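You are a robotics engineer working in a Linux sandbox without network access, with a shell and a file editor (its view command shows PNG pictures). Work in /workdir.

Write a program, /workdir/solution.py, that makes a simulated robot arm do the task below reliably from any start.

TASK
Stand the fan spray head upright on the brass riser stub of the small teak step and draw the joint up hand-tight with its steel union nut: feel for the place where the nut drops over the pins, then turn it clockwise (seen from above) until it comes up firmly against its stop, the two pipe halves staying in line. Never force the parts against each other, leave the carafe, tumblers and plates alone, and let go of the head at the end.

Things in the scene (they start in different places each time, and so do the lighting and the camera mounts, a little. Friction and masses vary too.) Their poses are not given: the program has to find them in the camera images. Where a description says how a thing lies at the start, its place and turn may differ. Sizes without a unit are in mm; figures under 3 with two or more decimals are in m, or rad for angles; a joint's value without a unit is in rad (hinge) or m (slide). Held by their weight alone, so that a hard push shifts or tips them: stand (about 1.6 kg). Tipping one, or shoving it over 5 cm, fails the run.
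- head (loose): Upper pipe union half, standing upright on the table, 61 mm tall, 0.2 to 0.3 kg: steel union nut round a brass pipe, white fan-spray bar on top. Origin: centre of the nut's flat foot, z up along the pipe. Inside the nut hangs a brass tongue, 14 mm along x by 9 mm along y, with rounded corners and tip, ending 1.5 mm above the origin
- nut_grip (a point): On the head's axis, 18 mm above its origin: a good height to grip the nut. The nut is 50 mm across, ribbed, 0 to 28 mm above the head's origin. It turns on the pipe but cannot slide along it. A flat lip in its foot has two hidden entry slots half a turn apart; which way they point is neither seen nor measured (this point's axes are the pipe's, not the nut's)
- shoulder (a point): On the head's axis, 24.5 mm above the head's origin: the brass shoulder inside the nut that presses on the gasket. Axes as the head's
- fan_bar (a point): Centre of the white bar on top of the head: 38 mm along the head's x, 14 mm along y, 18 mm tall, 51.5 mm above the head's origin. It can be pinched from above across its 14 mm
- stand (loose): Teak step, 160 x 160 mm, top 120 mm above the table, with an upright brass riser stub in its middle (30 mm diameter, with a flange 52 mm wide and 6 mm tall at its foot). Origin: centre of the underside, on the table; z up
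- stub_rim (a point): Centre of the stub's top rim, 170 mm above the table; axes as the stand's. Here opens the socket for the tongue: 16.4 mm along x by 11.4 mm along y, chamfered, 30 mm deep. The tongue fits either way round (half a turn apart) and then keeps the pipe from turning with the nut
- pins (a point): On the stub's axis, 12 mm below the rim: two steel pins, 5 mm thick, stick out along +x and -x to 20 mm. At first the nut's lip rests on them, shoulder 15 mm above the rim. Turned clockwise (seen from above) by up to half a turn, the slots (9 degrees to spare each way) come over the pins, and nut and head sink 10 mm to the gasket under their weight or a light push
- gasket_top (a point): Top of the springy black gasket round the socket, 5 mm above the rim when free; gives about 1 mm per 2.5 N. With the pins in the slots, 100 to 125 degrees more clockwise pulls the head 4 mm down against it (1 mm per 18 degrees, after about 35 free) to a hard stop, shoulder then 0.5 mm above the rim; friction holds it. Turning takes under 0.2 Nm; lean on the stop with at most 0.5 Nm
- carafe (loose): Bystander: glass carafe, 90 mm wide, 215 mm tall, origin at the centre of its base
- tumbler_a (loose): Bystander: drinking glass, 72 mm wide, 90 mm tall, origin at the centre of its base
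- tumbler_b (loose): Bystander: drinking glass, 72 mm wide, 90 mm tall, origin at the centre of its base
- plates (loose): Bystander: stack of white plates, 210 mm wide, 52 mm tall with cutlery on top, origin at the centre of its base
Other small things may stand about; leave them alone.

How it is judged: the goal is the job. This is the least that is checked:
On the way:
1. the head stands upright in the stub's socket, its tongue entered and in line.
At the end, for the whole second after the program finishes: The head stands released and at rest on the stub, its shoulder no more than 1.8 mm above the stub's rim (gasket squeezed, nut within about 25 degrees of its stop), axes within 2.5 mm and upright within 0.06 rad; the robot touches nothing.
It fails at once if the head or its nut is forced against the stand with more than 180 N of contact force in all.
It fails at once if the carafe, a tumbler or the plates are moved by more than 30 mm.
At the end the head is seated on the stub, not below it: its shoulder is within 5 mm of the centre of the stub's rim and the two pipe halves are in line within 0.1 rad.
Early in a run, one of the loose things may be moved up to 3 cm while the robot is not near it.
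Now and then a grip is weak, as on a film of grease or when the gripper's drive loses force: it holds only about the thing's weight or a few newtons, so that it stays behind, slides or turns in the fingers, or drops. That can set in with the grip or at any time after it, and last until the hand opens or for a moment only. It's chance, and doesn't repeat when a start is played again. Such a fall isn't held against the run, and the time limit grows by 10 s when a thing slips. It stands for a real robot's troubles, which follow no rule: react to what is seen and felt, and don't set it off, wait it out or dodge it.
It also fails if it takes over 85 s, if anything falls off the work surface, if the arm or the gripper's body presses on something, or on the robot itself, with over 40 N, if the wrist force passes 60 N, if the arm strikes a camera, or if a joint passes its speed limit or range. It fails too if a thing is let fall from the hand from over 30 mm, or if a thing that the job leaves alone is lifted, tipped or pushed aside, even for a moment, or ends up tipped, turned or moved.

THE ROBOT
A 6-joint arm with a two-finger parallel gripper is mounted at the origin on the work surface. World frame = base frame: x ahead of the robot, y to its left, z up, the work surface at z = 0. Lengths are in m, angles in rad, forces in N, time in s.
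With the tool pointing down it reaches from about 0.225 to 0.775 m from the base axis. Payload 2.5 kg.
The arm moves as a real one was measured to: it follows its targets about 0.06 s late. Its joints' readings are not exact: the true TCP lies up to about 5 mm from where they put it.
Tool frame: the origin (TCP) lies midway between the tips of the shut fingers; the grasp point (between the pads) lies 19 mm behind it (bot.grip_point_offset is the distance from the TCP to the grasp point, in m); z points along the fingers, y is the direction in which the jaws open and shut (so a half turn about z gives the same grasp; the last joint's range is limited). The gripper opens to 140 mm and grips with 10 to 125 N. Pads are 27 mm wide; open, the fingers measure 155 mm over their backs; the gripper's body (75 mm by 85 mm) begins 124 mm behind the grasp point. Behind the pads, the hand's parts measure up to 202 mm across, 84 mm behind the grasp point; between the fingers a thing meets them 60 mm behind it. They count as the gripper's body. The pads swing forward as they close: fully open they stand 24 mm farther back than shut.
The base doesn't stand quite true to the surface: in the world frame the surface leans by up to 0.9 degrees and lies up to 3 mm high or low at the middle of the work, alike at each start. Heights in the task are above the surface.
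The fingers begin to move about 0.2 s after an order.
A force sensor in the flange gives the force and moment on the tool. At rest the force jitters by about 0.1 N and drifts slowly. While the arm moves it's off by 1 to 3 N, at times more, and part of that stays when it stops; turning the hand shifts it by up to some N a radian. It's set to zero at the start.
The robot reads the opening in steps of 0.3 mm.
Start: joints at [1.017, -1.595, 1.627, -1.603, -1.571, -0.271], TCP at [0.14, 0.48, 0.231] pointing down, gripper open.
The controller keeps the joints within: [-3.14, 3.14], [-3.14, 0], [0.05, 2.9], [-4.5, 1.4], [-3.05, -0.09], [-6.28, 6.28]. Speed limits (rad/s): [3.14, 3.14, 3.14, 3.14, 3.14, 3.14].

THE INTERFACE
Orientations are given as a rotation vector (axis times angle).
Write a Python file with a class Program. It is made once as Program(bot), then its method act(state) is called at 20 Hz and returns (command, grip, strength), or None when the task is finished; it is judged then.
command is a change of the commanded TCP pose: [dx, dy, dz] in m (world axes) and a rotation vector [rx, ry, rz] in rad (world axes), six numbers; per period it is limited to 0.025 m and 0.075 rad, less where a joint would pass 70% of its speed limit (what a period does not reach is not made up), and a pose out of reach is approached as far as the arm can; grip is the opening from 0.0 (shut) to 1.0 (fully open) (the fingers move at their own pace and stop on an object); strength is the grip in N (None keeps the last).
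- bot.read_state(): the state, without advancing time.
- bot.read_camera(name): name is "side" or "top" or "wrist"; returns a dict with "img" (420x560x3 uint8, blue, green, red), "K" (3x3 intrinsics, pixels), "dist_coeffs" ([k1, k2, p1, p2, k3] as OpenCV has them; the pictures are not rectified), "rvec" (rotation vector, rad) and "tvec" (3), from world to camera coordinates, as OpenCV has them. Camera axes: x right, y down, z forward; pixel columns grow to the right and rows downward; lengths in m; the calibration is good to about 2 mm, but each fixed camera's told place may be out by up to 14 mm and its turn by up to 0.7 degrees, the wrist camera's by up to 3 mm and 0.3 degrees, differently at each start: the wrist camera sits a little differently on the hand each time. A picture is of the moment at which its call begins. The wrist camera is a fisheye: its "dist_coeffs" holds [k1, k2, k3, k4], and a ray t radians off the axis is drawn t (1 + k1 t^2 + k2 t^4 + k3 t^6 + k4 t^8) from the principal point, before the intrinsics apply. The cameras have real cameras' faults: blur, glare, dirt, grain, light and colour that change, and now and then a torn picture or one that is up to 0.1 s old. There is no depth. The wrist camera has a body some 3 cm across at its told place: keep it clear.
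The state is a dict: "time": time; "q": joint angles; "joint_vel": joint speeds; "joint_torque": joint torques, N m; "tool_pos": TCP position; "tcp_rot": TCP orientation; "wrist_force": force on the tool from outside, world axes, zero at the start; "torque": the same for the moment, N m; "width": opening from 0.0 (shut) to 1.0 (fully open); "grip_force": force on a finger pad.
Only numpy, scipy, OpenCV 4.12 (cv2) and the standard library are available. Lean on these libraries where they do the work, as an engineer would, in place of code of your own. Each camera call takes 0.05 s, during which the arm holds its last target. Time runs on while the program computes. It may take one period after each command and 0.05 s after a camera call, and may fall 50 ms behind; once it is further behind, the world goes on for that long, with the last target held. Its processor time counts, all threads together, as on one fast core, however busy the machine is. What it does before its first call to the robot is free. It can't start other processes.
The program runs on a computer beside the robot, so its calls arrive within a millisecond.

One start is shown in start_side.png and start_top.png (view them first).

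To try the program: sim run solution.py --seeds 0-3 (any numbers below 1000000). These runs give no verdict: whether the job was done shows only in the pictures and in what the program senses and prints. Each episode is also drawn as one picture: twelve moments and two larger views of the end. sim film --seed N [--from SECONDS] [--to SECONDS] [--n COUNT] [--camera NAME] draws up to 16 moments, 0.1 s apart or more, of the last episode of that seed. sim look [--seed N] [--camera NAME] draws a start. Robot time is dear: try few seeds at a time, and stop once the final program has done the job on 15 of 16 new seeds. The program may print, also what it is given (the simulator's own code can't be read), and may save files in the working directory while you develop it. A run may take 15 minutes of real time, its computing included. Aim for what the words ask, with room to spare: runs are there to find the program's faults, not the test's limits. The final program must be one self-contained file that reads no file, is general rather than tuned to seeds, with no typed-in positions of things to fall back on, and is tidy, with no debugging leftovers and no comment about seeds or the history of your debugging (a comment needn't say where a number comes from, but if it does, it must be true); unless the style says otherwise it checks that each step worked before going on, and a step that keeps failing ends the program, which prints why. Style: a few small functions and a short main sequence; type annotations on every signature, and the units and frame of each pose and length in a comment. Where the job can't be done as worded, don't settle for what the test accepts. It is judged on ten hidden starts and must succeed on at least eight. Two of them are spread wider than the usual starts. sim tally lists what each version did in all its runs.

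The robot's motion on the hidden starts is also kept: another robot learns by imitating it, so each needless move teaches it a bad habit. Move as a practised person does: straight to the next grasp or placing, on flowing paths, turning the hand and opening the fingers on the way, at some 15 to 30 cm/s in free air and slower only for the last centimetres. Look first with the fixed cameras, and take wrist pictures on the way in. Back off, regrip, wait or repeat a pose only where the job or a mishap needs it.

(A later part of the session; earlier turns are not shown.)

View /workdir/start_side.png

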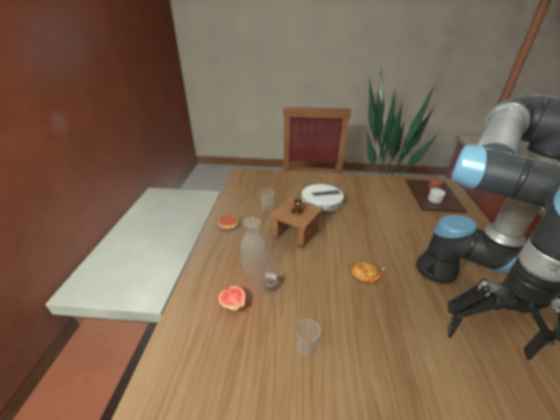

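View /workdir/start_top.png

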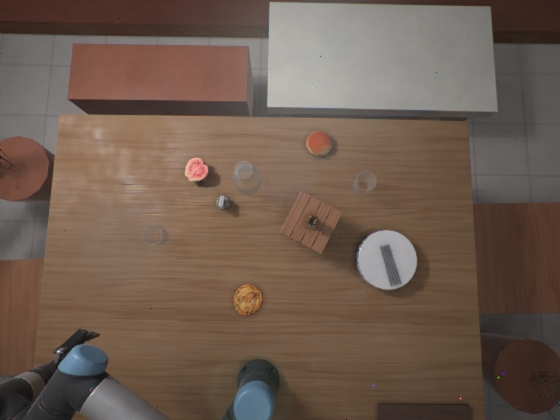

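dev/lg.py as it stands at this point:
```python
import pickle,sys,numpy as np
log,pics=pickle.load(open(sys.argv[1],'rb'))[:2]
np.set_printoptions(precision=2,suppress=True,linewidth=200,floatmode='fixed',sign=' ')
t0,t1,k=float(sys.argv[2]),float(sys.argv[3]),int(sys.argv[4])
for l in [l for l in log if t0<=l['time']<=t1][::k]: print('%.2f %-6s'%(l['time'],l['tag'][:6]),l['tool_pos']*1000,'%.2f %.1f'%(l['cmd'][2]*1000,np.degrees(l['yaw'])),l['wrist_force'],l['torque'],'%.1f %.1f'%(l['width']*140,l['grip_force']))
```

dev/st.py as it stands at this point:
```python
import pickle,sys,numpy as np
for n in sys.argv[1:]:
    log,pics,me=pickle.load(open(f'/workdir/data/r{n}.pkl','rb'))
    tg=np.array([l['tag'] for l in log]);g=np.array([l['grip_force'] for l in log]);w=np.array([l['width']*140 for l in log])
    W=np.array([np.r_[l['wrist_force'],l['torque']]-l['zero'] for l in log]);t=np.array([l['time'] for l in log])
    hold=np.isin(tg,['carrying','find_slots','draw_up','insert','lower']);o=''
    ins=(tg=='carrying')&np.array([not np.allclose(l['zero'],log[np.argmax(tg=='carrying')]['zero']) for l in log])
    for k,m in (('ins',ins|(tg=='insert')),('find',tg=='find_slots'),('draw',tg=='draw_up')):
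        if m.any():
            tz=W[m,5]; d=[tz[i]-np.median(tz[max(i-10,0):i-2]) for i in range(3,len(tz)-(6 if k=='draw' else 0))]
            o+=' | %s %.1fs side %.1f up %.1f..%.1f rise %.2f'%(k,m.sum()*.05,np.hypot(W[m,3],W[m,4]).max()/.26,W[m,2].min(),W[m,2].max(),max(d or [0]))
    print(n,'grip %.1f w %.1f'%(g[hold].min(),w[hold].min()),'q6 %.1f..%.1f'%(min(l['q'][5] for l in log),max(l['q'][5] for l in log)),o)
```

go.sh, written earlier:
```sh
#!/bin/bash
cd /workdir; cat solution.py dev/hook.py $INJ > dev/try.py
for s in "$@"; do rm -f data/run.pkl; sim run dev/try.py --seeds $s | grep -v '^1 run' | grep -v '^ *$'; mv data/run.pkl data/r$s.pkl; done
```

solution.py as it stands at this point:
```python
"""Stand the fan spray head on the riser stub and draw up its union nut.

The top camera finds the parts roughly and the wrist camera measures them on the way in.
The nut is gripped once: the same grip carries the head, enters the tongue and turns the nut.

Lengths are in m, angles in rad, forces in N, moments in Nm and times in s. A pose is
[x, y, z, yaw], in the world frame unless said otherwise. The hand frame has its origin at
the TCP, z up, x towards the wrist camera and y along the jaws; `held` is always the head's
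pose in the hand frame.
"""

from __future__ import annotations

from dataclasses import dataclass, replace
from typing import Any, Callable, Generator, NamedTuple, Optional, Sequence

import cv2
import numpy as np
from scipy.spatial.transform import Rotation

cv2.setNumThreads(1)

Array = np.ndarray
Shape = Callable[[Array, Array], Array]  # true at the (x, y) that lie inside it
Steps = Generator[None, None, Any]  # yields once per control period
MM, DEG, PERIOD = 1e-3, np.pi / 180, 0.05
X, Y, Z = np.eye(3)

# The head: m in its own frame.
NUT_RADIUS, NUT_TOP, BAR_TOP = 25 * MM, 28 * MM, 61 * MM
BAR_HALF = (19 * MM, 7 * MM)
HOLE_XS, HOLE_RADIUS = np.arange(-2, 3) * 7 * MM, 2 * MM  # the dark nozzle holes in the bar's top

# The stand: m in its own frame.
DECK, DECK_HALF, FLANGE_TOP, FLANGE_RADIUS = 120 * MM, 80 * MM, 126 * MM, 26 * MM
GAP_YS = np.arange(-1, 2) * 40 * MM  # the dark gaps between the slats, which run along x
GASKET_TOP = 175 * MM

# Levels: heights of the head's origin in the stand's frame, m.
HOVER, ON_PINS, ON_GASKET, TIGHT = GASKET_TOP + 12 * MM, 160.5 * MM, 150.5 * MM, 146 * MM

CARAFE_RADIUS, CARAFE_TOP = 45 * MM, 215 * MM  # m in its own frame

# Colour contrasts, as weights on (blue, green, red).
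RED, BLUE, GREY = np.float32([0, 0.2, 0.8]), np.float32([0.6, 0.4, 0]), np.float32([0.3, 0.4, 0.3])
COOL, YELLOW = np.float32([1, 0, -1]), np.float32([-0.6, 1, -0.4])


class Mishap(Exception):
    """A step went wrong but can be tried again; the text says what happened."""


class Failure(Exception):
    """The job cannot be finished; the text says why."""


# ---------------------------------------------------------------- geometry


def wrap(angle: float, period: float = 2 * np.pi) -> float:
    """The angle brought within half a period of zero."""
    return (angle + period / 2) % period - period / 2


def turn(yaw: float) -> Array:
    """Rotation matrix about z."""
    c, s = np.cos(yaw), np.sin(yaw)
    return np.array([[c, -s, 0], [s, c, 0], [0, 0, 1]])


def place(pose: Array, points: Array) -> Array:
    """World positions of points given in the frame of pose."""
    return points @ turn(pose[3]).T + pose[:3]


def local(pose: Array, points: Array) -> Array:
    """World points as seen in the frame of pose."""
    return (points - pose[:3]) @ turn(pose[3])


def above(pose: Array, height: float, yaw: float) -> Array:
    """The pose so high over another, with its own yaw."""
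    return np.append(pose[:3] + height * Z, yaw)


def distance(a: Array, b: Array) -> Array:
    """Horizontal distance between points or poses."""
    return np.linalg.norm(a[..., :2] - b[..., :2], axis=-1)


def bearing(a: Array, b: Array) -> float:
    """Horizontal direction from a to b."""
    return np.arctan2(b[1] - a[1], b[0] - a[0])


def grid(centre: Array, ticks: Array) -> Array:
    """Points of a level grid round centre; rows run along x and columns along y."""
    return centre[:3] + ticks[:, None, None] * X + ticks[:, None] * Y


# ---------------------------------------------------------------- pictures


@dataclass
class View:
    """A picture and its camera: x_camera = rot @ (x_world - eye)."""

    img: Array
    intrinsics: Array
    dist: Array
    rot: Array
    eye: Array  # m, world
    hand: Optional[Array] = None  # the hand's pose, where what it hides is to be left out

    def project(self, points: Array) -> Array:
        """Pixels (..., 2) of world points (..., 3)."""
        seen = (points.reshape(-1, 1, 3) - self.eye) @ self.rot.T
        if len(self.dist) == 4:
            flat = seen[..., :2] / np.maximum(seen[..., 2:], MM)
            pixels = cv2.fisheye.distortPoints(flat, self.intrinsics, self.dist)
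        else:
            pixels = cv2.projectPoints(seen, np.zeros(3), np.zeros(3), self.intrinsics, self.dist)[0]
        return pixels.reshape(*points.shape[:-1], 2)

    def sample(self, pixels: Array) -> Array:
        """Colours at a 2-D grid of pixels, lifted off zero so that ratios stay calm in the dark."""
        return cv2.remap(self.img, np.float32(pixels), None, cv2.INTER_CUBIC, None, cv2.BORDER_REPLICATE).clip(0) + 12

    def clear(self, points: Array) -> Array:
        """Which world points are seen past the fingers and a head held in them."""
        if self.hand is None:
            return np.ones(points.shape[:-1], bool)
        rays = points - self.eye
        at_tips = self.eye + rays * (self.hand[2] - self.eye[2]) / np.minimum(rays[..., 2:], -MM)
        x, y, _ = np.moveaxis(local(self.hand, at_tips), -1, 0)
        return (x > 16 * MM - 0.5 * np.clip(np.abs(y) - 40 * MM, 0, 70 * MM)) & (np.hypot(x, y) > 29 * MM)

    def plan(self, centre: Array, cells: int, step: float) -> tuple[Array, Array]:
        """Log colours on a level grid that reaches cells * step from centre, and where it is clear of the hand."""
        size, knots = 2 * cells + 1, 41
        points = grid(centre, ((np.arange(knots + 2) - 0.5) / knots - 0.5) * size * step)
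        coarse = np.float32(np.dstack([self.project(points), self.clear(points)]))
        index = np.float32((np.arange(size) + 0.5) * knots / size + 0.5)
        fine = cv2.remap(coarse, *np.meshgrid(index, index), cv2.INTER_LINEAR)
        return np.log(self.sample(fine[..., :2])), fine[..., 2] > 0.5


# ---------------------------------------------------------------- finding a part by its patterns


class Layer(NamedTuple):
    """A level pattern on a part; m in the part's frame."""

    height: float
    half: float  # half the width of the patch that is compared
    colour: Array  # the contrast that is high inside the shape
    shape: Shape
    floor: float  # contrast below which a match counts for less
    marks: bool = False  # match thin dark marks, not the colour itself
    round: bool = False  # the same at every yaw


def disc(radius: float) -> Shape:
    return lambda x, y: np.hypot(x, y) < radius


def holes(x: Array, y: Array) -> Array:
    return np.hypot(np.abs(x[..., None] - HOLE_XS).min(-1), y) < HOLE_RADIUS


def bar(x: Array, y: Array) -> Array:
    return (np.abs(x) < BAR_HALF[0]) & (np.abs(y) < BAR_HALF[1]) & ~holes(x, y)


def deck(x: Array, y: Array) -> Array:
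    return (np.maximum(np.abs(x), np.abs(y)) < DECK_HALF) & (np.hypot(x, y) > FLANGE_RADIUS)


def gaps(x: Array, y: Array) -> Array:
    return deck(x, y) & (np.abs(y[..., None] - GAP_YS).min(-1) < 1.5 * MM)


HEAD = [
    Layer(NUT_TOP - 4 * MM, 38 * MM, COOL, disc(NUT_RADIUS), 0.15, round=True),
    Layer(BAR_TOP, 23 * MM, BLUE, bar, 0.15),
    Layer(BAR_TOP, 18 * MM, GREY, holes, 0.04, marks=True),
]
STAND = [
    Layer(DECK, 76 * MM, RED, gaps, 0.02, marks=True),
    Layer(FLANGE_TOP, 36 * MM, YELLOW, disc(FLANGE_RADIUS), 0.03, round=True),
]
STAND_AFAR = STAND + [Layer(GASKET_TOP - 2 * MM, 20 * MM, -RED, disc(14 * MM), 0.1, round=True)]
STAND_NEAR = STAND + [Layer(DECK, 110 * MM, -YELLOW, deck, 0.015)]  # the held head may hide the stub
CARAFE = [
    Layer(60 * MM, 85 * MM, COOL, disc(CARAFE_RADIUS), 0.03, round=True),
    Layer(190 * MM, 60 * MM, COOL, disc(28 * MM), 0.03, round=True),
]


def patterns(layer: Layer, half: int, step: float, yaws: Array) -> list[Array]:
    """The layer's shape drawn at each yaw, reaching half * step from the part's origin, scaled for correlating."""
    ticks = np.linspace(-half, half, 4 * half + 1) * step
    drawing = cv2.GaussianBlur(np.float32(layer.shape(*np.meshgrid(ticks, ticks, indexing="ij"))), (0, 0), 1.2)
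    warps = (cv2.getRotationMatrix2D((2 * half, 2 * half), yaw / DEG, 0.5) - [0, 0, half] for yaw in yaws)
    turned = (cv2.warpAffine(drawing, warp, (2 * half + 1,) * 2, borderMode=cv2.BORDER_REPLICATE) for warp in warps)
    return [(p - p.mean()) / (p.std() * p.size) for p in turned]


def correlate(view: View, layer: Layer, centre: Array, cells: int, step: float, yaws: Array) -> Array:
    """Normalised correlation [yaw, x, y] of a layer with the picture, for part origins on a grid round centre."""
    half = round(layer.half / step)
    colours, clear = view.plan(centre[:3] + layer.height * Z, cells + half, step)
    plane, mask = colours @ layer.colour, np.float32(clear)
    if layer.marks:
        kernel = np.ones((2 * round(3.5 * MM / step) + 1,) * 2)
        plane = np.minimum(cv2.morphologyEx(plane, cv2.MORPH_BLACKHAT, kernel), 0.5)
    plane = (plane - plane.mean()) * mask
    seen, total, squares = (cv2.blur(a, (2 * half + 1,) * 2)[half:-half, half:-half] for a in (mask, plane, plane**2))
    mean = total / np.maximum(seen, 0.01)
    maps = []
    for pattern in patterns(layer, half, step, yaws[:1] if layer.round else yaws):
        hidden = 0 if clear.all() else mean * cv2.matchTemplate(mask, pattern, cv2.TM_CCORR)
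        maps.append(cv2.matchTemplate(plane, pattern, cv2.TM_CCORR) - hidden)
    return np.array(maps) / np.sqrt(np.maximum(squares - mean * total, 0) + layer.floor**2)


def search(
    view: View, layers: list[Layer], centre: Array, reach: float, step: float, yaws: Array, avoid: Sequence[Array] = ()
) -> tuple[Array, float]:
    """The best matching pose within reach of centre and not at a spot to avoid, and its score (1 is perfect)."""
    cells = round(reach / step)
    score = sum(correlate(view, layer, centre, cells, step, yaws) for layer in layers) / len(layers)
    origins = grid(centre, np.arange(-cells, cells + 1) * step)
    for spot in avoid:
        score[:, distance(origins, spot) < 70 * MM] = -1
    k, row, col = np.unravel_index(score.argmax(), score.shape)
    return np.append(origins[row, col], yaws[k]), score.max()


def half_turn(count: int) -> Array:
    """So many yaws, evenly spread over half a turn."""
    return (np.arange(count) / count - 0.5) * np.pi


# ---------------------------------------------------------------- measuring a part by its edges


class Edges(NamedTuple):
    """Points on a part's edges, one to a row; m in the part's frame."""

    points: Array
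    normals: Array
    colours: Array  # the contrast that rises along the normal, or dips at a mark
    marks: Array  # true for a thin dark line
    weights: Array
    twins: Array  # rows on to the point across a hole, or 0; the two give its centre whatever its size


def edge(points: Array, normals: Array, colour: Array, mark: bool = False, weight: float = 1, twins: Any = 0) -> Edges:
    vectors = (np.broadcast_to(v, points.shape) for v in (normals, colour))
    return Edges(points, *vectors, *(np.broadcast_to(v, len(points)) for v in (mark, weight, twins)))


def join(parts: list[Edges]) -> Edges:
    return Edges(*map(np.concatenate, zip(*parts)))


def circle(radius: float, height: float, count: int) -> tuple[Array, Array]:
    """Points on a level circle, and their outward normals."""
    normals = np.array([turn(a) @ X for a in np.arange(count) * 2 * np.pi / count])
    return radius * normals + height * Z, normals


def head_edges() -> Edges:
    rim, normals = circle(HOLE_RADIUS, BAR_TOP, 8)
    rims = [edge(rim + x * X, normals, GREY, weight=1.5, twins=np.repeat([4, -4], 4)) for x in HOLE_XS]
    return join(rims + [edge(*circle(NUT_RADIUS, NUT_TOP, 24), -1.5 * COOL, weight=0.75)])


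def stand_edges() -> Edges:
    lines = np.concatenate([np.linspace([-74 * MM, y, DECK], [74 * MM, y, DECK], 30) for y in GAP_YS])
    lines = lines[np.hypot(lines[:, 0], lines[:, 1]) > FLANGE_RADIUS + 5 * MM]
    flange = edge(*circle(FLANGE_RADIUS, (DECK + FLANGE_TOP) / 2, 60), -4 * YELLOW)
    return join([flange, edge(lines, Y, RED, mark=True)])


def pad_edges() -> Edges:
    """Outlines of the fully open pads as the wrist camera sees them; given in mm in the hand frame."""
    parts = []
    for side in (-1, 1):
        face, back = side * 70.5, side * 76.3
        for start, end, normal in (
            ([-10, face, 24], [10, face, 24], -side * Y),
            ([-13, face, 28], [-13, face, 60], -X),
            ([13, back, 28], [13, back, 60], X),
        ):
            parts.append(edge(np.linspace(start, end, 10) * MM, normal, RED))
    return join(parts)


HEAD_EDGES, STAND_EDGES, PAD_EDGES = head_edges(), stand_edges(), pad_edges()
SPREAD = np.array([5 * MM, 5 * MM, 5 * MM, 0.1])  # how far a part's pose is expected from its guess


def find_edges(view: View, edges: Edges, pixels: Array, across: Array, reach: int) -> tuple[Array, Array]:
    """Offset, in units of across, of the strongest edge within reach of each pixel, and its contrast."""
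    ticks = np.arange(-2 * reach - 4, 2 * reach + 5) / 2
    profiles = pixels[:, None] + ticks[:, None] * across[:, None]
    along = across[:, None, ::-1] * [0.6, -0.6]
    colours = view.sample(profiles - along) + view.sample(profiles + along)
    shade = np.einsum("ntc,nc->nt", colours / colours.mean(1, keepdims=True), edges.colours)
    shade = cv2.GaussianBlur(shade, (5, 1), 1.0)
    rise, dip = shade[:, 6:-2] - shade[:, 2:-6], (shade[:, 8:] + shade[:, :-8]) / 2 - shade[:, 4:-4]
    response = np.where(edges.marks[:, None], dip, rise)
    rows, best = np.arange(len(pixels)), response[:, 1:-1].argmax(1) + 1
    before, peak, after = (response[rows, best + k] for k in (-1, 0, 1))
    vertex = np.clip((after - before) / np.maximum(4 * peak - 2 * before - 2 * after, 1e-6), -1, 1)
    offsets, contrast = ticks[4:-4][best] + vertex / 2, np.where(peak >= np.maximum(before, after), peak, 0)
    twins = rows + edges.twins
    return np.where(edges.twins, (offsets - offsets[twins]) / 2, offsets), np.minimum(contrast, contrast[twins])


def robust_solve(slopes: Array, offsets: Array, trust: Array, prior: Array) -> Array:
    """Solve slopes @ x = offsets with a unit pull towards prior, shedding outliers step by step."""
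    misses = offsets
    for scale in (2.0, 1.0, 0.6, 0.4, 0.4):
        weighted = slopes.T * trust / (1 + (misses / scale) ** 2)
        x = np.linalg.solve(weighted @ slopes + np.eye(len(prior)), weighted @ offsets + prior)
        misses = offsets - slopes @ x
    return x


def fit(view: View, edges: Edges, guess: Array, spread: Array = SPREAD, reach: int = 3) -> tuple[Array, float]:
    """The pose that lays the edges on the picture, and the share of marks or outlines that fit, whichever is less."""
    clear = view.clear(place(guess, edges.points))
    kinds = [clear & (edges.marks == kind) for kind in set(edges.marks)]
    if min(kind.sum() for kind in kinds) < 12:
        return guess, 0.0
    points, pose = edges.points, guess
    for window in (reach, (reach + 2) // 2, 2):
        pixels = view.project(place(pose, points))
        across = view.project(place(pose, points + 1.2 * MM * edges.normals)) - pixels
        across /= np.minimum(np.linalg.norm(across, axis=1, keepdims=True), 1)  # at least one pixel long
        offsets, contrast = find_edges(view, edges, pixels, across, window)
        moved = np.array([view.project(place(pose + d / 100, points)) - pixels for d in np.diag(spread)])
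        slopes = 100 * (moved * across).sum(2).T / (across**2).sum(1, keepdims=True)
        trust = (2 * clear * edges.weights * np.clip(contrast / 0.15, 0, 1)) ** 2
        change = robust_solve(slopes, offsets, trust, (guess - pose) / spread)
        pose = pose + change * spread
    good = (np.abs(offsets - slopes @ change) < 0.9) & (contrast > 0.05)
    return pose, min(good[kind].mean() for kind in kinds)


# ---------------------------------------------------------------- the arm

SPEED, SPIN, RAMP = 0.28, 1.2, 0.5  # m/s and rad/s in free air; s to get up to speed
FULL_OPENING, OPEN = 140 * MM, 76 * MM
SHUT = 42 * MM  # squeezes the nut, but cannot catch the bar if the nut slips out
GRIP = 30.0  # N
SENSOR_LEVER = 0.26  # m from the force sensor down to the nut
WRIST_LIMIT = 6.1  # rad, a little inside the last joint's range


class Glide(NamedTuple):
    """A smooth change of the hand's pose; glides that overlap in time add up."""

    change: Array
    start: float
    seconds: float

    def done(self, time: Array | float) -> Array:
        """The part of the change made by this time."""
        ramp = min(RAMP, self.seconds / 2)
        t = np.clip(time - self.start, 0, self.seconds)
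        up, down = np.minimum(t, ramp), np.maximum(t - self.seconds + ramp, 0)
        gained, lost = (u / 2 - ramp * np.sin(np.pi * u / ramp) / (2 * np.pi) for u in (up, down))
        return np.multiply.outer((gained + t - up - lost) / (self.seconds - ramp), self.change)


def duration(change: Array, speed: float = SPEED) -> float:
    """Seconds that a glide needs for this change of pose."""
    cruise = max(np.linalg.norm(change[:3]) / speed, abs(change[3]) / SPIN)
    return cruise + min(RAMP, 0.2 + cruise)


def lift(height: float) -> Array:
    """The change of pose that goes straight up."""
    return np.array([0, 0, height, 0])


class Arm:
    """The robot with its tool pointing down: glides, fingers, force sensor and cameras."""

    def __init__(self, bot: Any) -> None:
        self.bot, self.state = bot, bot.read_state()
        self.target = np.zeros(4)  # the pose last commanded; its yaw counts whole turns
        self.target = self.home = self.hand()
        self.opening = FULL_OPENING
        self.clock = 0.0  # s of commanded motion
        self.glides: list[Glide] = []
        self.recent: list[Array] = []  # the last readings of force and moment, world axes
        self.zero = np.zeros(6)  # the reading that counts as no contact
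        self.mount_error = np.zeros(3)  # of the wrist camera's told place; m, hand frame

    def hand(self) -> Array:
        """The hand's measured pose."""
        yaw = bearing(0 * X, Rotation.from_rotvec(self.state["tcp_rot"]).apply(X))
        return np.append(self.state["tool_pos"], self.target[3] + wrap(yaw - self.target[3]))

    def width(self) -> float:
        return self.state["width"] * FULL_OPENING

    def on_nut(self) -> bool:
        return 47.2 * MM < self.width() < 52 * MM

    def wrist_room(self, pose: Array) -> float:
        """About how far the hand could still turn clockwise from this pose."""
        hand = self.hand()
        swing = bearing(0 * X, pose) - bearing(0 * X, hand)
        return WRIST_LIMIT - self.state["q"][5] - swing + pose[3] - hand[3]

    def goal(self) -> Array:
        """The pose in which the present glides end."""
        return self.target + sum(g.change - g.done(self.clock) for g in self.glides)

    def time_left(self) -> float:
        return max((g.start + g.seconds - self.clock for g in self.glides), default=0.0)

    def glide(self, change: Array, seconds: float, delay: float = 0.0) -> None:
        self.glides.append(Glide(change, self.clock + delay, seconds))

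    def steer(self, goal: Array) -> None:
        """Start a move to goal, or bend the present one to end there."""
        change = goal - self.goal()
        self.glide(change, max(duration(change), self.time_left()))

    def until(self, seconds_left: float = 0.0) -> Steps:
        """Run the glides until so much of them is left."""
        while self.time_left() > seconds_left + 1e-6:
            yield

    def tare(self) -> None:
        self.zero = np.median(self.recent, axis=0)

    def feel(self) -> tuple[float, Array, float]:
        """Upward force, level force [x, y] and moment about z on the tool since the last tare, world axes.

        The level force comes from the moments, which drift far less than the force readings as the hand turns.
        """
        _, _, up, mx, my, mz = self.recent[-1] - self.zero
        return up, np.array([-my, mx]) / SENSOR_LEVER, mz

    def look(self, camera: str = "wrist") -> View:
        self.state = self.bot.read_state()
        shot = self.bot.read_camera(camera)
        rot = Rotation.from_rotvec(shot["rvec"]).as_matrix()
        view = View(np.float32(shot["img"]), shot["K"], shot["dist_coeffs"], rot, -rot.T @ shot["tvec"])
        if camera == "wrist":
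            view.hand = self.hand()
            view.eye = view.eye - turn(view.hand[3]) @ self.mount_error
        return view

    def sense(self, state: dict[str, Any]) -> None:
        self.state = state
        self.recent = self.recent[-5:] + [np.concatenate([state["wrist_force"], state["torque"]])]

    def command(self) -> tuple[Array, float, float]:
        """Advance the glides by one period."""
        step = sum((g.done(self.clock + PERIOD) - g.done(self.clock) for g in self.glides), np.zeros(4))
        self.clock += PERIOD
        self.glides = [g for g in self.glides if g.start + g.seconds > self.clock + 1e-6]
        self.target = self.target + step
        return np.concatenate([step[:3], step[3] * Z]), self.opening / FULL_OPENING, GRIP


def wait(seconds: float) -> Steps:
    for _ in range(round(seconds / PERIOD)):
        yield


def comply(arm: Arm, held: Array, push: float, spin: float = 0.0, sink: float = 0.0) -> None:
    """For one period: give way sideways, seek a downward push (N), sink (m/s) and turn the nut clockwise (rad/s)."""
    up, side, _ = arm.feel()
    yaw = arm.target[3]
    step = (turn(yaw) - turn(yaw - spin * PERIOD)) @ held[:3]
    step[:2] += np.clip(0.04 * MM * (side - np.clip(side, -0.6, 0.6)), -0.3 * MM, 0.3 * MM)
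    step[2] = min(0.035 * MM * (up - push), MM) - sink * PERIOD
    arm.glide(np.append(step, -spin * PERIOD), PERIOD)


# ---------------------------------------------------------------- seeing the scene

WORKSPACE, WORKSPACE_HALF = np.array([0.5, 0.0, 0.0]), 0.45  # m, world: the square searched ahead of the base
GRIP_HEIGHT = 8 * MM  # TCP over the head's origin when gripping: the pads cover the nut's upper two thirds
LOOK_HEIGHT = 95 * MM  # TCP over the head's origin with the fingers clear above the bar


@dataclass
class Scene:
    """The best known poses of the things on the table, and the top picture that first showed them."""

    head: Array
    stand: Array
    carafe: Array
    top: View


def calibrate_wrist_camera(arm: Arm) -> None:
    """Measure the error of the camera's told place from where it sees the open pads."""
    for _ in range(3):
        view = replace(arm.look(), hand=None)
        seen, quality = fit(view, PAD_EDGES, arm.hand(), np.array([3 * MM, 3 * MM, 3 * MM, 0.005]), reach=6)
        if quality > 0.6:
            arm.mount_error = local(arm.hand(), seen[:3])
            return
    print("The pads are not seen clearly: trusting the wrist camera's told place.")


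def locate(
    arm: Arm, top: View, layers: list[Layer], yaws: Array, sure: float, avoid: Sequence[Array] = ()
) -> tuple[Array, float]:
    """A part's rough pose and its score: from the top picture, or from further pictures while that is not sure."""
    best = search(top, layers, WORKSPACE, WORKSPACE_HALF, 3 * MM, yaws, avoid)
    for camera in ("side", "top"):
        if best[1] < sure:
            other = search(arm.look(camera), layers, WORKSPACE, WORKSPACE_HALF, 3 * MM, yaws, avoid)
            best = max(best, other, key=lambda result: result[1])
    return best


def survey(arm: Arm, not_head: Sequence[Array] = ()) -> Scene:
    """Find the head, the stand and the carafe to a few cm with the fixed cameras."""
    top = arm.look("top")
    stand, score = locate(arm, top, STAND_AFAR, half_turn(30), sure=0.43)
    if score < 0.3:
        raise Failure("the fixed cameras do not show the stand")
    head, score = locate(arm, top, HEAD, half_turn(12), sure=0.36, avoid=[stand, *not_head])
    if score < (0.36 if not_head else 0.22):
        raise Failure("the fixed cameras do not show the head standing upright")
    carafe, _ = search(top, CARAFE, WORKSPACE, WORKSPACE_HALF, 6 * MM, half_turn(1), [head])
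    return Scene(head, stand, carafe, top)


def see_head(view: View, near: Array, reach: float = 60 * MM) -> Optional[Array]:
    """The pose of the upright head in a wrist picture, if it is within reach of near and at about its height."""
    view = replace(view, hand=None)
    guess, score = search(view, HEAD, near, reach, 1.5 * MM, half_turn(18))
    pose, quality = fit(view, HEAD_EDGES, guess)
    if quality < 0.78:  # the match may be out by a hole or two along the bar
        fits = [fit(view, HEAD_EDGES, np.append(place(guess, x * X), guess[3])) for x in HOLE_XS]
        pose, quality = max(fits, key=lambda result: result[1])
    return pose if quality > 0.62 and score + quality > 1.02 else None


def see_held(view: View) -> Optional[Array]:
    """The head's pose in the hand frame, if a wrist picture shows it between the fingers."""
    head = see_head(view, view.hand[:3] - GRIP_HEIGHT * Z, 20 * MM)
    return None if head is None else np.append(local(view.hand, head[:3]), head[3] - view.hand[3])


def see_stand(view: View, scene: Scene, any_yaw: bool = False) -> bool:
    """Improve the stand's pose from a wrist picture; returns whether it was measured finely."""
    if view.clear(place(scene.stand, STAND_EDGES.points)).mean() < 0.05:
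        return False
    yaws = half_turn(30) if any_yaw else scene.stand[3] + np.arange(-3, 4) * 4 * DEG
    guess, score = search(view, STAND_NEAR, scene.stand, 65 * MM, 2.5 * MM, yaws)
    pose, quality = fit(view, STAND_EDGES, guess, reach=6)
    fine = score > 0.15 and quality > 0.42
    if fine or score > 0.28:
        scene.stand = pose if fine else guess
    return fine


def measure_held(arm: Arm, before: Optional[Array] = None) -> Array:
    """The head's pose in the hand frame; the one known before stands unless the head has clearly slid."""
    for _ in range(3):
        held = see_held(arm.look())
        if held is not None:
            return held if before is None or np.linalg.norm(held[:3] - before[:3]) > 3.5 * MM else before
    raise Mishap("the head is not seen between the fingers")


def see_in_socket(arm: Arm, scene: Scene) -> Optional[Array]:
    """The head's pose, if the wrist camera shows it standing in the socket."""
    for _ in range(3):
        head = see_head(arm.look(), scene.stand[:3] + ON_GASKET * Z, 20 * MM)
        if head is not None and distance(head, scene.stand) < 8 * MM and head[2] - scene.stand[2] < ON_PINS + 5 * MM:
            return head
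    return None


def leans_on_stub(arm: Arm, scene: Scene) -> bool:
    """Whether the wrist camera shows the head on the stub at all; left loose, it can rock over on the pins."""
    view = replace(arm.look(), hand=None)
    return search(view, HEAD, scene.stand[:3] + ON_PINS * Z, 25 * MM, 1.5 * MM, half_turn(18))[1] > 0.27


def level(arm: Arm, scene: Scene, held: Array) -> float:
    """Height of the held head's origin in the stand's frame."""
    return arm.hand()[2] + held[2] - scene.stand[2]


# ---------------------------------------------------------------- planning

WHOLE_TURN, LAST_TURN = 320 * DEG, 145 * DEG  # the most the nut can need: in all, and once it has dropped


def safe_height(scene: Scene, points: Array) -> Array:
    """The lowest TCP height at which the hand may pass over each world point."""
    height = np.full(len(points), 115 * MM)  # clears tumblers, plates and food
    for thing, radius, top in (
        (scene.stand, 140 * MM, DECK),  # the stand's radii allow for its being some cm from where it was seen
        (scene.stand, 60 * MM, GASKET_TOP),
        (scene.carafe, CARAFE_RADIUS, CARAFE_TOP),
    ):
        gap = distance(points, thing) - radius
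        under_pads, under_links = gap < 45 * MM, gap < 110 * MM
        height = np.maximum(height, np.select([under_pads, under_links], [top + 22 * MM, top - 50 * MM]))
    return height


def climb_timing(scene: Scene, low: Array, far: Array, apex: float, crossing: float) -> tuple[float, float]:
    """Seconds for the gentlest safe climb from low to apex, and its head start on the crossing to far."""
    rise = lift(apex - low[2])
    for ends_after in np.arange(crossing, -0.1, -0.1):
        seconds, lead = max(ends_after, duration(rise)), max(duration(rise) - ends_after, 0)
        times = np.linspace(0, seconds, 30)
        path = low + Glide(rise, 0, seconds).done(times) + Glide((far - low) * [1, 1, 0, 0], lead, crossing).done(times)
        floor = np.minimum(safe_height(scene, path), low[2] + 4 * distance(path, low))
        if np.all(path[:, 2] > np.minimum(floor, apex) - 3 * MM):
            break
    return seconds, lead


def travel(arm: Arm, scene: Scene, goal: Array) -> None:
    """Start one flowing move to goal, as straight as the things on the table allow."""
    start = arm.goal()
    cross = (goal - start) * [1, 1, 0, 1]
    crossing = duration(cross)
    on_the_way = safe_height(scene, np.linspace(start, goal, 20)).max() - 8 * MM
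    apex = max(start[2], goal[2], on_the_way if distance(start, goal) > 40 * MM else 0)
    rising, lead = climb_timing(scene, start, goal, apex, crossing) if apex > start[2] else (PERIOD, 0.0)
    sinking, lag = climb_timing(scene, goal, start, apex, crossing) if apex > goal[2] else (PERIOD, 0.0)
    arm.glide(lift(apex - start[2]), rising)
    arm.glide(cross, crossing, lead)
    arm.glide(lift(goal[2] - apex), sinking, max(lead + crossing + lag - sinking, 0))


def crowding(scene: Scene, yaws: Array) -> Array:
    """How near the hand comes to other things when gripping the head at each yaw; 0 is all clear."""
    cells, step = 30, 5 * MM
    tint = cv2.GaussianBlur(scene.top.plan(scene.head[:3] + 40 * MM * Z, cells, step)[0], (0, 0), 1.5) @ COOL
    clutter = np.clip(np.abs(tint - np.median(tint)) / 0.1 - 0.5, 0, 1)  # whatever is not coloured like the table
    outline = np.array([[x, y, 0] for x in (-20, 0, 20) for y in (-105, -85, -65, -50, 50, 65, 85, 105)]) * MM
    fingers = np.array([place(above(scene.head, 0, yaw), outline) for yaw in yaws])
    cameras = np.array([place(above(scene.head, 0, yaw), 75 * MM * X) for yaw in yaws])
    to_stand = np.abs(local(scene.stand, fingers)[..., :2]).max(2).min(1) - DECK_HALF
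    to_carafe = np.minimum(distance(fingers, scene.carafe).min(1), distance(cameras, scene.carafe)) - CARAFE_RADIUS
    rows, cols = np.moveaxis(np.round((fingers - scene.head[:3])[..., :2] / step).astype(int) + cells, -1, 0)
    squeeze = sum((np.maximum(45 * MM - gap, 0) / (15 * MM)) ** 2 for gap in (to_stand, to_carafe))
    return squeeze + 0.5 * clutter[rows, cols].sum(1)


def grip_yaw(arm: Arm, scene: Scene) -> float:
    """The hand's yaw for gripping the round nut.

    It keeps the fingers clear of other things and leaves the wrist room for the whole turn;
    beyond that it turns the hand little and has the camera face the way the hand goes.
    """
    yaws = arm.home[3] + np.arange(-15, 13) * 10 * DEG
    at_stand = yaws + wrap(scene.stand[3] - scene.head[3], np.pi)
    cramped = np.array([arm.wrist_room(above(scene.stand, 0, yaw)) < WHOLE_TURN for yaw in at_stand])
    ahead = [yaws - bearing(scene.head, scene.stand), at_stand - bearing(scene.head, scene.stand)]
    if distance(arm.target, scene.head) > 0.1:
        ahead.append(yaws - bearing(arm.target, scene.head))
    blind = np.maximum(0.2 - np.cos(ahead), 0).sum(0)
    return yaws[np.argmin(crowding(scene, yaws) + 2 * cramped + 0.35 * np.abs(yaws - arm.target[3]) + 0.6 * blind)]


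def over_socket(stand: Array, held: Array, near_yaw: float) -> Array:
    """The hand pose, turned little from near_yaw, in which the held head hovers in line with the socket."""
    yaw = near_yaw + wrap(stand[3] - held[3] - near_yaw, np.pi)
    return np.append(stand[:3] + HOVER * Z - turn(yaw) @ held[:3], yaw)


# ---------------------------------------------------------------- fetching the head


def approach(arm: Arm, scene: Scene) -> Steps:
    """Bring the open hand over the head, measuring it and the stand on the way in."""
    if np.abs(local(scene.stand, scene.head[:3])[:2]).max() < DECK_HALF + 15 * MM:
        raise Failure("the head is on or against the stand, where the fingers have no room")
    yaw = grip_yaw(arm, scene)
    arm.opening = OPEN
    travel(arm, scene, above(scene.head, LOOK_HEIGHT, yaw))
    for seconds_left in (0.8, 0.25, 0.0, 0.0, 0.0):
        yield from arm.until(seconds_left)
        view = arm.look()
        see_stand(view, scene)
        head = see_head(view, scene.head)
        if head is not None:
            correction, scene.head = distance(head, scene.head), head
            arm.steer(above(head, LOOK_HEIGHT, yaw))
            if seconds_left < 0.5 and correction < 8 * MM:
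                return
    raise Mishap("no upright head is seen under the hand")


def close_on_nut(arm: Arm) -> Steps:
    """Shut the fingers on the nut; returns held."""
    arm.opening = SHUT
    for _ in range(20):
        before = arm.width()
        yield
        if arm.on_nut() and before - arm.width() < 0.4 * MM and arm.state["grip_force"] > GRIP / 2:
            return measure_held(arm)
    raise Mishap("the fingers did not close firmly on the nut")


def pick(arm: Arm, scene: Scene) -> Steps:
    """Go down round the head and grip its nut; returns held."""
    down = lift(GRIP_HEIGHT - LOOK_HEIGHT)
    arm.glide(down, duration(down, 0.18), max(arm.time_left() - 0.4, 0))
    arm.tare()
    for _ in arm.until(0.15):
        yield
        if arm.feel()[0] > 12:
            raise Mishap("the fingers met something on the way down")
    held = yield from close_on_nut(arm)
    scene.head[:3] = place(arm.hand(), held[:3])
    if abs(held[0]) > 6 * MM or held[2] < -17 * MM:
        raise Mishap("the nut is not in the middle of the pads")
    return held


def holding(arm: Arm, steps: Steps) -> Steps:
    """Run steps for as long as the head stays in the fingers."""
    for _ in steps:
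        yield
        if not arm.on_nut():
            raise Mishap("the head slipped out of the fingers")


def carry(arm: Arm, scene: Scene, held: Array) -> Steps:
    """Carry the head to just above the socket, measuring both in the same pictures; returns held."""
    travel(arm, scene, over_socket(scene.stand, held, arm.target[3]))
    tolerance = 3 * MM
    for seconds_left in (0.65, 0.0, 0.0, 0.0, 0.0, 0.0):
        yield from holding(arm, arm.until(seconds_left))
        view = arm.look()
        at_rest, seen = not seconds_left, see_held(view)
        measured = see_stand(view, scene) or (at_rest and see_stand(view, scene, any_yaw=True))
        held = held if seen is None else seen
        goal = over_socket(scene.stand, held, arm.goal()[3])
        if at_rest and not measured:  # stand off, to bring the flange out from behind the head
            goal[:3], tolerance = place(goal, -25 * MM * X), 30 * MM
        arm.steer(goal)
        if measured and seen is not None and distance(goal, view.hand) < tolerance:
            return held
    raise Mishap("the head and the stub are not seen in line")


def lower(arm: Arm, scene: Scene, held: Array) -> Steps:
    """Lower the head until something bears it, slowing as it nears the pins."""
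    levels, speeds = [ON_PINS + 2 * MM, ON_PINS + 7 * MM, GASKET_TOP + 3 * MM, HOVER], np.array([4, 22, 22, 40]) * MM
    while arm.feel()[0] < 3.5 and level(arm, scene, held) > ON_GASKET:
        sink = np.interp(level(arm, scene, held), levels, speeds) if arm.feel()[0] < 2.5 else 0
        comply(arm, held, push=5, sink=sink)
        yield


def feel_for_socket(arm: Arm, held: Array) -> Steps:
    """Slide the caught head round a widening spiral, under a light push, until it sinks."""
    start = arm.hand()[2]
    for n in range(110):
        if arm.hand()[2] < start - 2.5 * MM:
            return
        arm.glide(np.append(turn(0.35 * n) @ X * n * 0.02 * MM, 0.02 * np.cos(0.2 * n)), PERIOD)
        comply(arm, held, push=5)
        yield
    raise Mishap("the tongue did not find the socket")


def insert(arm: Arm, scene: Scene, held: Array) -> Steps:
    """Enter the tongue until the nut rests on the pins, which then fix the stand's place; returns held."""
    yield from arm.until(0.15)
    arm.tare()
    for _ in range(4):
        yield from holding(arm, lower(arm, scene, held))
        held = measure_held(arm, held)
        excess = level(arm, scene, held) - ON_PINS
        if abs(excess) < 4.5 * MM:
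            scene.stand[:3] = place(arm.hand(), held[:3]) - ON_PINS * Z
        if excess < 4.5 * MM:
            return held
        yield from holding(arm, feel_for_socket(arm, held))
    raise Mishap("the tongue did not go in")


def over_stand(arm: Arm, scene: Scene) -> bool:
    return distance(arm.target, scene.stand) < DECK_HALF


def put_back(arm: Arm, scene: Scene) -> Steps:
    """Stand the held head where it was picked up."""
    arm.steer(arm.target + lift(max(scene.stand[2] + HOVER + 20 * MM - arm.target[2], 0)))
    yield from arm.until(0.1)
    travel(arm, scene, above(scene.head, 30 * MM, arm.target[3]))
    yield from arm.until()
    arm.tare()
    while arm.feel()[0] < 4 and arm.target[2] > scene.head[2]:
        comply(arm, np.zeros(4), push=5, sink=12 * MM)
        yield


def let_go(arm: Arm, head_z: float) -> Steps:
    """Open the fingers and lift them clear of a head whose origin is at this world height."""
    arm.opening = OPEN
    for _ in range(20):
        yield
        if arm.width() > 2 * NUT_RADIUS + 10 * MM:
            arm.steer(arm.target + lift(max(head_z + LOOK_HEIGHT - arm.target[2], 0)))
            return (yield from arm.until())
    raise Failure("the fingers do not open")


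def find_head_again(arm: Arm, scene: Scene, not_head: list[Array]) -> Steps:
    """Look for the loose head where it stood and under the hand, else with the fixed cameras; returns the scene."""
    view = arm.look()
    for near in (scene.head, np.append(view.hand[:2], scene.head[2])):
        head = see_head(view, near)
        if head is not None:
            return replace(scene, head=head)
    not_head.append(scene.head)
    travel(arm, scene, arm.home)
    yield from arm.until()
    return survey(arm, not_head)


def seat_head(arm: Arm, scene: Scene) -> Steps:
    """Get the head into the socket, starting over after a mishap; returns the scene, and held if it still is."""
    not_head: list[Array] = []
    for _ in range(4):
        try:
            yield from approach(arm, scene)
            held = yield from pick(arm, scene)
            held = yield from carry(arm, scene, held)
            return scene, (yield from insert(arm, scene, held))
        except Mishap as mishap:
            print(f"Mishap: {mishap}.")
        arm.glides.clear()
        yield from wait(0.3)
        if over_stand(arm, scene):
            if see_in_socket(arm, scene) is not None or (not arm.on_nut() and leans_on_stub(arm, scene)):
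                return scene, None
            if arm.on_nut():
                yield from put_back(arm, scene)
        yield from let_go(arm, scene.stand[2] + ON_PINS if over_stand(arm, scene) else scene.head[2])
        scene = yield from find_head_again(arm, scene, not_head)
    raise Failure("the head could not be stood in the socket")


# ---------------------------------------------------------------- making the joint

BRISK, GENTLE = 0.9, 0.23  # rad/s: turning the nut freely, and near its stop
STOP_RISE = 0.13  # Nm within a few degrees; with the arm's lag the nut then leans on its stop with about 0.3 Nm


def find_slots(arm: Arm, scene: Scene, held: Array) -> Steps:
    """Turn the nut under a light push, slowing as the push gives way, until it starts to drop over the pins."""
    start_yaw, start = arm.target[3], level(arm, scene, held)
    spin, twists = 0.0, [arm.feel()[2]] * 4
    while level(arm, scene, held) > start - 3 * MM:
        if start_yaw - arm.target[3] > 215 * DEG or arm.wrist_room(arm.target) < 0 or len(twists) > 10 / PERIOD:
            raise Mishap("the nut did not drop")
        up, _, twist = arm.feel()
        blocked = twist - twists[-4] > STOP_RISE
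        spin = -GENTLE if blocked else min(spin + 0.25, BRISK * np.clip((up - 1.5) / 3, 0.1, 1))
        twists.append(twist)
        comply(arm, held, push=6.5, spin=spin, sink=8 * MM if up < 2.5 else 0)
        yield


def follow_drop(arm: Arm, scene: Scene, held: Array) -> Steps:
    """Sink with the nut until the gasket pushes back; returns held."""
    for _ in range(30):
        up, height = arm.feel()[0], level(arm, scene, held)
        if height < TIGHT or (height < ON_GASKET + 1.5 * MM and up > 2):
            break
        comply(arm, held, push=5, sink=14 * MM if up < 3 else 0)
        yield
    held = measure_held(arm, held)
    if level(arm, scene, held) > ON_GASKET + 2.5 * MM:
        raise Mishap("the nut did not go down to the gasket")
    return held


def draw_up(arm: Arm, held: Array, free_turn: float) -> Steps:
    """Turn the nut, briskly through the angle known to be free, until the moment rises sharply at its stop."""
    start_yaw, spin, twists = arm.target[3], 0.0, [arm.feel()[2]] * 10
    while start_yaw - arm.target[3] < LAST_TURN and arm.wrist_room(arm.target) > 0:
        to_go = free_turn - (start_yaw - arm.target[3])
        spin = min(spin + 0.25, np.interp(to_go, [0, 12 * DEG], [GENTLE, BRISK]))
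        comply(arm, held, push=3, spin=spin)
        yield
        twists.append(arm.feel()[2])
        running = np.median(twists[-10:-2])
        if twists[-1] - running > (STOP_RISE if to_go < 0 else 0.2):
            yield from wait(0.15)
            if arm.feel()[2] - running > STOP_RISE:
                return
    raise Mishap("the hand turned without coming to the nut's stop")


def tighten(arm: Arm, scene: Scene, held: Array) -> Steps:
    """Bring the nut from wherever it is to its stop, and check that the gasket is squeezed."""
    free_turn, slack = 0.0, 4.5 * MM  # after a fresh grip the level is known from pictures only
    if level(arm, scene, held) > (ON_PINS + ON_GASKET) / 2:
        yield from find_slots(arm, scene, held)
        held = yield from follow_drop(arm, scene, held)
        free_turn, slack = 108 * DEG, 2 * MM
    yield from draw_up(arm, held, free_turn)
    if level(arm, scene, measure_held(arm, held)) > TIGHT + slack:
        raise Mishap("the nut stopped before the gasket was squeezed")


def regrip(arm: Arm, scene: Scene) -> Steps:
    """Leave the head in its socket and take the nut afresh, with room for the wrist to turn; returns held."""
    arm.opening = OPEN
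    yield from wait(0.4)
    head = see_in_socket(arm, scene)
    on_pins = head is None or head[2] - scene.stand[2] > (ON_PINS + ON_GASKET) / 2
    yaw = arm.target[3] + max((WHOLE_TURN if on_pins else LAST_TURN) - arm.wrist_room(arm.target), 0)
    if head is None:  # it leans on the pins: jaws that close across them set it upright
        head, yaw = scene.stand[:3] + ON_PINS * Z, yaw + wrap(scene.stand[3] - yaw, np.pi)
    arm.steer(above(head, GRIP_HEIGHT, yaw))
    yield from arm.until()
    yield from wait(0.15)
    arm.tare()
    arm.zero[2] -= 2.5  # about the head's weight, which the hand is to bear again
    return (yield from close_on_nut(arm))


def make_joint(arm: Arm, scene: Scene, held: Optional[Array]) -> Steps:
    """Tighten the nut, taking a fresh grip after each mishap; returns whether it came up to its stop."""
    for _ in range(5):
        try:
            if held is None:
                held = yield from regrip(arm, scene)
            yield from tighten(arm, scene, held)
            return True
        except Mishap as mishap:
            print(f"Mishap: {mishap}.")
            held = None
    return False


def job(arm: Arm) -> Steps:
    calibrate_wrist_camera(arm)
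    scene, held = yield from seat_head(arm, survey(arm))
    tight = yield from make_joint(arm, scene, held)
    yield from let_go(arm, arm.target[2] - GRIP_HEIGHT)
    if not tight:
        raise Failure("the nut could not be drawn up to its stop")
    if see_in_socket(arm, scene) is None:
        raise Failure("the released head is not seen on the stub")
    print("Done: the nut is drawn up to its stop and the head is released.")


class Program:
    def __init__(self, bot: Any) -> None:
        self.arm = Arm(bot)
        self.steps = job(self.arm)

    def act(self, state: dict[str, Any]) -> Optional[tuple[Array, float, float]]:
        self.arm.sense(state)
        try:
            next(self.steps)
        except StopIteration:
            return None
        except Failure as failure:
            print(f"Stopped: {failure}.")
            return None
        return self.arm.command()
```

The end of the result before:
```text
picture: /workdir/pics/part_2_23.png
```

```bash
cd /workdir && cp solution.py dev/v_before_comply.py && python3 - <<'E'
s=open('solution.py').read()
s=s.replace('''def close_on_nut(arm: Arm) -> Steps:
    """Shut the fingers on the nut; returns held."""
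    arm.opening = SHUT
    for _ in range(20):
        before = arm.width()
        yield
''','''def close_on_nut(arm: Arm, give_way: bool = False) -> Steps:
    """Shut the fingers on the nut, giving way to it if it cannot slide to their middle; returns held."""
    arm.opening = SHUT
    for _ in range(40 if give_way else 20):
        before = arm.width()
        if give_way and arm.state["grip_force"] > 1:
            comply(arm, np.zeros(4), push=2.5)
        yield
''')
s=s.replace("return (yield from close_on_nut(arm))","return (yield from close_on_nut(arm, give_way=True))")
open('solution.py','w').write(s)
E
INJ=dev/iG.py dev/go.sh 23; python3 dev/lg.py data/r23.pkl 9.8 16 3; python3 dev/st.py 23
```

```text
seed 23: ran (25.95 s, 0.05 s of it while the program computed)
  peaks (forces smoothed over 0.04 s; joint_speed as a share of its limit): {'wrist_N': 8.27, 'joint_speed': 0.38}
  printed:
       S 0.53 0.72 [ 542.6   97.     1.9 -392.2]   H 0.35 0.56 None
       S 0.55 0.47 [ 527.7   89.8   -0.3 -391.7]   H 0.54 0.95 [  -0.    -3.8 -111.4]   H 0.51 0.81 [ 1.7  0.  -7.1]   H 0.45 0.81 [ 2.   0.1 -6.4]
       S 0.51 0.57 [ 528.6   88.8    5.1 -390.6]   H 0.41 0.78 [ 1.7 -0.  -7.2]
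       S 0.39 0.93 [ 529.7   88.3    7.6 -391.6]Mishap: the head slipped out of the fingers.
       H 0.37 0.66 [ 18.1   3.7 -28.3]   H 0.37 0.66 [ 17.7   3.9 -29.2]   H 0.36 0.66 [ 17.7   3.9 -29.2]   H 0.36 0.66 None   H 0.36 0.66 None   H 0.36 0.66 NoneMishap: the fingers did not close firmly on the nut.
       H 0.28 0.52 None   H 0.29 0.48 None   H 0.28 0.48 NoneMishap: the fingers did not close firmly on the nut.
       H 0.29 0.41 None   H 0.28 0.41 None   H 0.28 0.41 NoneMishap: the fingers did not close firmly on the nut.
       H 0.28 0.42 None   H 0.28 0.42 None   H 0.28 0.45 NoneMishap: the fingers did not close firmly on the nut.
       H 0.29 0.41 None   H 0.28 0.41 None   H 0.29 0.41 NoneMishap: the fingers did not close firmly on the nut.
    Stopped: the nut could not be drawn up to its stop.
seed 23 drawn, picture: /workdir/pics/film_57_23.png
9.80 close_ [ 529.68   88.33  176.10] 176.10 -22.4 [-4.71 -6.24  0.57] [ 0.02 -0.02  0.07] 75.9 0.0
9.95 close_ [ 529.68   88.32  176.09] 176.10 -22.4 [-4.86 -6.14  0.24] [ 0.04 -0.02  0.06] 75.9 0.0
10.10 close_ [ 530.08   88.87  176.55] 176.34 -22.4 [-2.26 -2.24  3.91] [ 1.35 -0.56  0.04] 52.1 28.6
10.25 close_ [ 530.12   89.11  176.75] 176.59 -22.4 [-2.41 -4.58  1.94] [ 0.49 -0.45  0.03] 52.1 28.5
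10.40 close_ [ 530.15   89.19  176.79] 176.68 -22.4 [-2.89 -5.03  0.89] [ 0.32 -0.28  0.02] 52.1 28.5
10.55 close_ [ 530.17   89.22  176.81] 176.71 -22.4 [-2.84 -5.03  0.77] [ 0.25 -0.24  0.01] 52.1 28.5
10.70 close_ [ 530.18   89.25  176.81] 176.75 -22.4 [-3.26 -4.95  0.65] [ 0.24 -0.20  0.03] 52.1 28.5
10.85 close_ [ 530.17   89.26  176.80] 176.76 -22.4 [-3.41 -5.35  0.40] [ 0.22 -0.20  0.03] 52.1 28.5
11.00 close_ [ 530.17   89.27  176.81] 176.74 -22.4 [-3.51 -5.44  0.55] [ 0.21 -0.17  0.02] 52.1 28.5
11.15 close_ [ 530.18   89.28  176.79] 176.75 -22.4 [-3.37 -5.30  0.55] [ 0.20 -0.17  0.03] 52.1 28.5
11.30 close_ [ 530.17   89.29  176.80] 176.75 -22.4 [-3.10 -5.27  0.65] [ 0.20 -0.18  0.01] 52.1 28.5
11.45 close_ [ 530.18   89.30  176.81] 176.76 -22.4 [-3.01 -5.31  0.26] [ 0.20 -0.19  0.03] 52.1 28.5
11.60 close_ [ 530.18   89.30  176.80] 176.76 -22.4 [-3.39 -5.48  0.74] [ 0.19 -0.17  0.02] 52.1 28.5
11.75 close_ [ 530.17   89.30  176.80] 176.77 -22.4 [-3.27 -5.37  0.32] [ 0.18 -0.18  0.03] 52.1 28.5
11.90 regrip [ 530.18   89.31  176.81] 176.77 -22.4 [-3.08 -5.77  0.53] [ 0.19 -0.18  0.02] 52.1 28.5
12.05 regrip [ 530.11   89.24  176.75] 176.77 -22.4 [-3.76 -6.12  0.23] [ 0.03 -0.00  0.01] 74.0 0.0
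12.35 regrip [ 530.11   89.21  176.76] 176.71 -22.4 [-3.43 -6.03  0.11] [ 0.02 -0.01  0.02] 75.9 0.0
12.50 regrip [ 529.78   88.53  176.24] 176.10 -22.4 [-3.39 -5.94 -0.12] [-0.01  0.00  0.02] 75.9 0.0
12.65 regrip [ 529.68   88.30  176.09] 176.10 -22.4 [-2.78 -5.92 -0.40] [ 0.01  0.00  0.01] 75.9 0.0
12.80 close_ [ 529.68   88.32  176.10] 176.10 -22.4 [-3.21 -5.67 -0.48] [ 0.00  0.01  0.01] 75.9 0.0
12.95 close_ [ 529.68   88.32  176.10] 176.10 -22.4 [-3.25 -5.63 -0.56] [ 0.01 -0.00  0.02] 66.0 0.0
13.10 close_ [ 529.81   88.98  176.61] 176.58 -22.4 [-3.52 -2.69  0.32] [ 0.90 -0.31  0.02] 52.9 28.4
13.25 close_ [ 529.78   89.10  176.68] 176.65 -22.4 [-3.37 -4.31  0.34] [ 0.48 -0.22  0.03] 52.9 28.4
13.40 close_ [ 529.78   89.19  176.70] 176.69 -22.4 [-3.70 -4.67 -0.09] [ 0.34 -0.16  0.03] 52.9 28.4
13.55 close_ [ 529.77   89.26  176.70] 176.71 -22.4 [-3.57 -4.97 -0.59] [ 0.27 -0.16  0.04] 52.9 28.3
13.70 close_ [ 529.76   89.29  176.67] 176.69 -22.4 [-3.69 -4.93 -0.54] [ 0.23 -0.14  0.04] 52.9 28.4
13.85 close_ [ 529.76   89.32  176.66] 176.66 -22.4 [-3.53 -5.19 -0.36] [ 0.20 -0.11  0.02] 52.9 28.4
14.00 close_ [ 529.76   89.34  176.66] 176.67 -22.4 [-3.89 -5.52 -0.25] [ 0.20 -0.12  0.02] 52.9 28.4
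14.15 close_ [ 529.76   89.34  176.66] 176.67 -22.4 [-3.90 -5.57 -0.50] [ 0.18 -0.14  0.03] 52.9 28.4
14.30 close_ [ 529.76   89.35  176.65] 176.65 -22.4 [-3.97 -5.47 -0.08] [ 0.17 -0.11  0.03] 52.9 28.4
14.45 close_ [ 529.77   89.36  176.64] 176.65 -22.4 [-3.88 -5.28 -0.51] [ 0.17 -0.11  0.04] 52.9 28.4
14.60 close_ [ 529.77   89.37  176.65] 176.63 -22.4 [-3.86 -5.82 -0.24] [ 0.16 -0.09  0.03] 52.9 28.4
14.75 regrip [ 529.77   89.36  176.64] 176.63 -22.4 [-3.94 -5.45 -0.29] [ 0.16 -0.10  0.03] 52.9 28.4
14.90 regrip [ 529.77   89.36  176.64] 176.63 -22.4 [-3.91 -5.42 -0.06] [ 0.15 -0.11  0.04] 52.9 28.4
15.05 regrip [ 529.75   89.31  176.64] 176.63 -22.4 [-3.70 -6.35 -0.62] [-0.00  0.00  0.03] 75.9 0.0
15.35 regrip [ 529.75   89.14  176.56] 176.39 -22.4 [-3.62 -5.90 -0.32] [ 0.02  0.00  0.02] 75.9 0.0
15.50 regrip [ 529.68   88.36  176.11] 176.10 -22.4 [-4.17 -5.42  0.21] [ 0.01 -0.02  0.04] 75.9 0.0
15.65 regrip [ 529.68   88.32  176.09] 176.10 -22.4 [-4.27 -5.17 -0.01] [ 0.02 -0.01  0.04] 75.9 0.0
15.80 close_ [ 529.69   88.33  176.10] 176.10 -22.4 [-4.52 -5.53  0.11] [ 0.01 -0.02  0.06] 75.9 0.0
15.95 close_ [ 529.79   88.56  176.14] 176.10 -22.4 [-5.80 -1.30 10.50] [ 1.40  0.40  0.06] 54.0 19.3
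23 grip 0.0 w 48.5 q6 -1.7..0.3  | ins 0.4s side 0.8 up -2.6..2.8 rise -0.02
```

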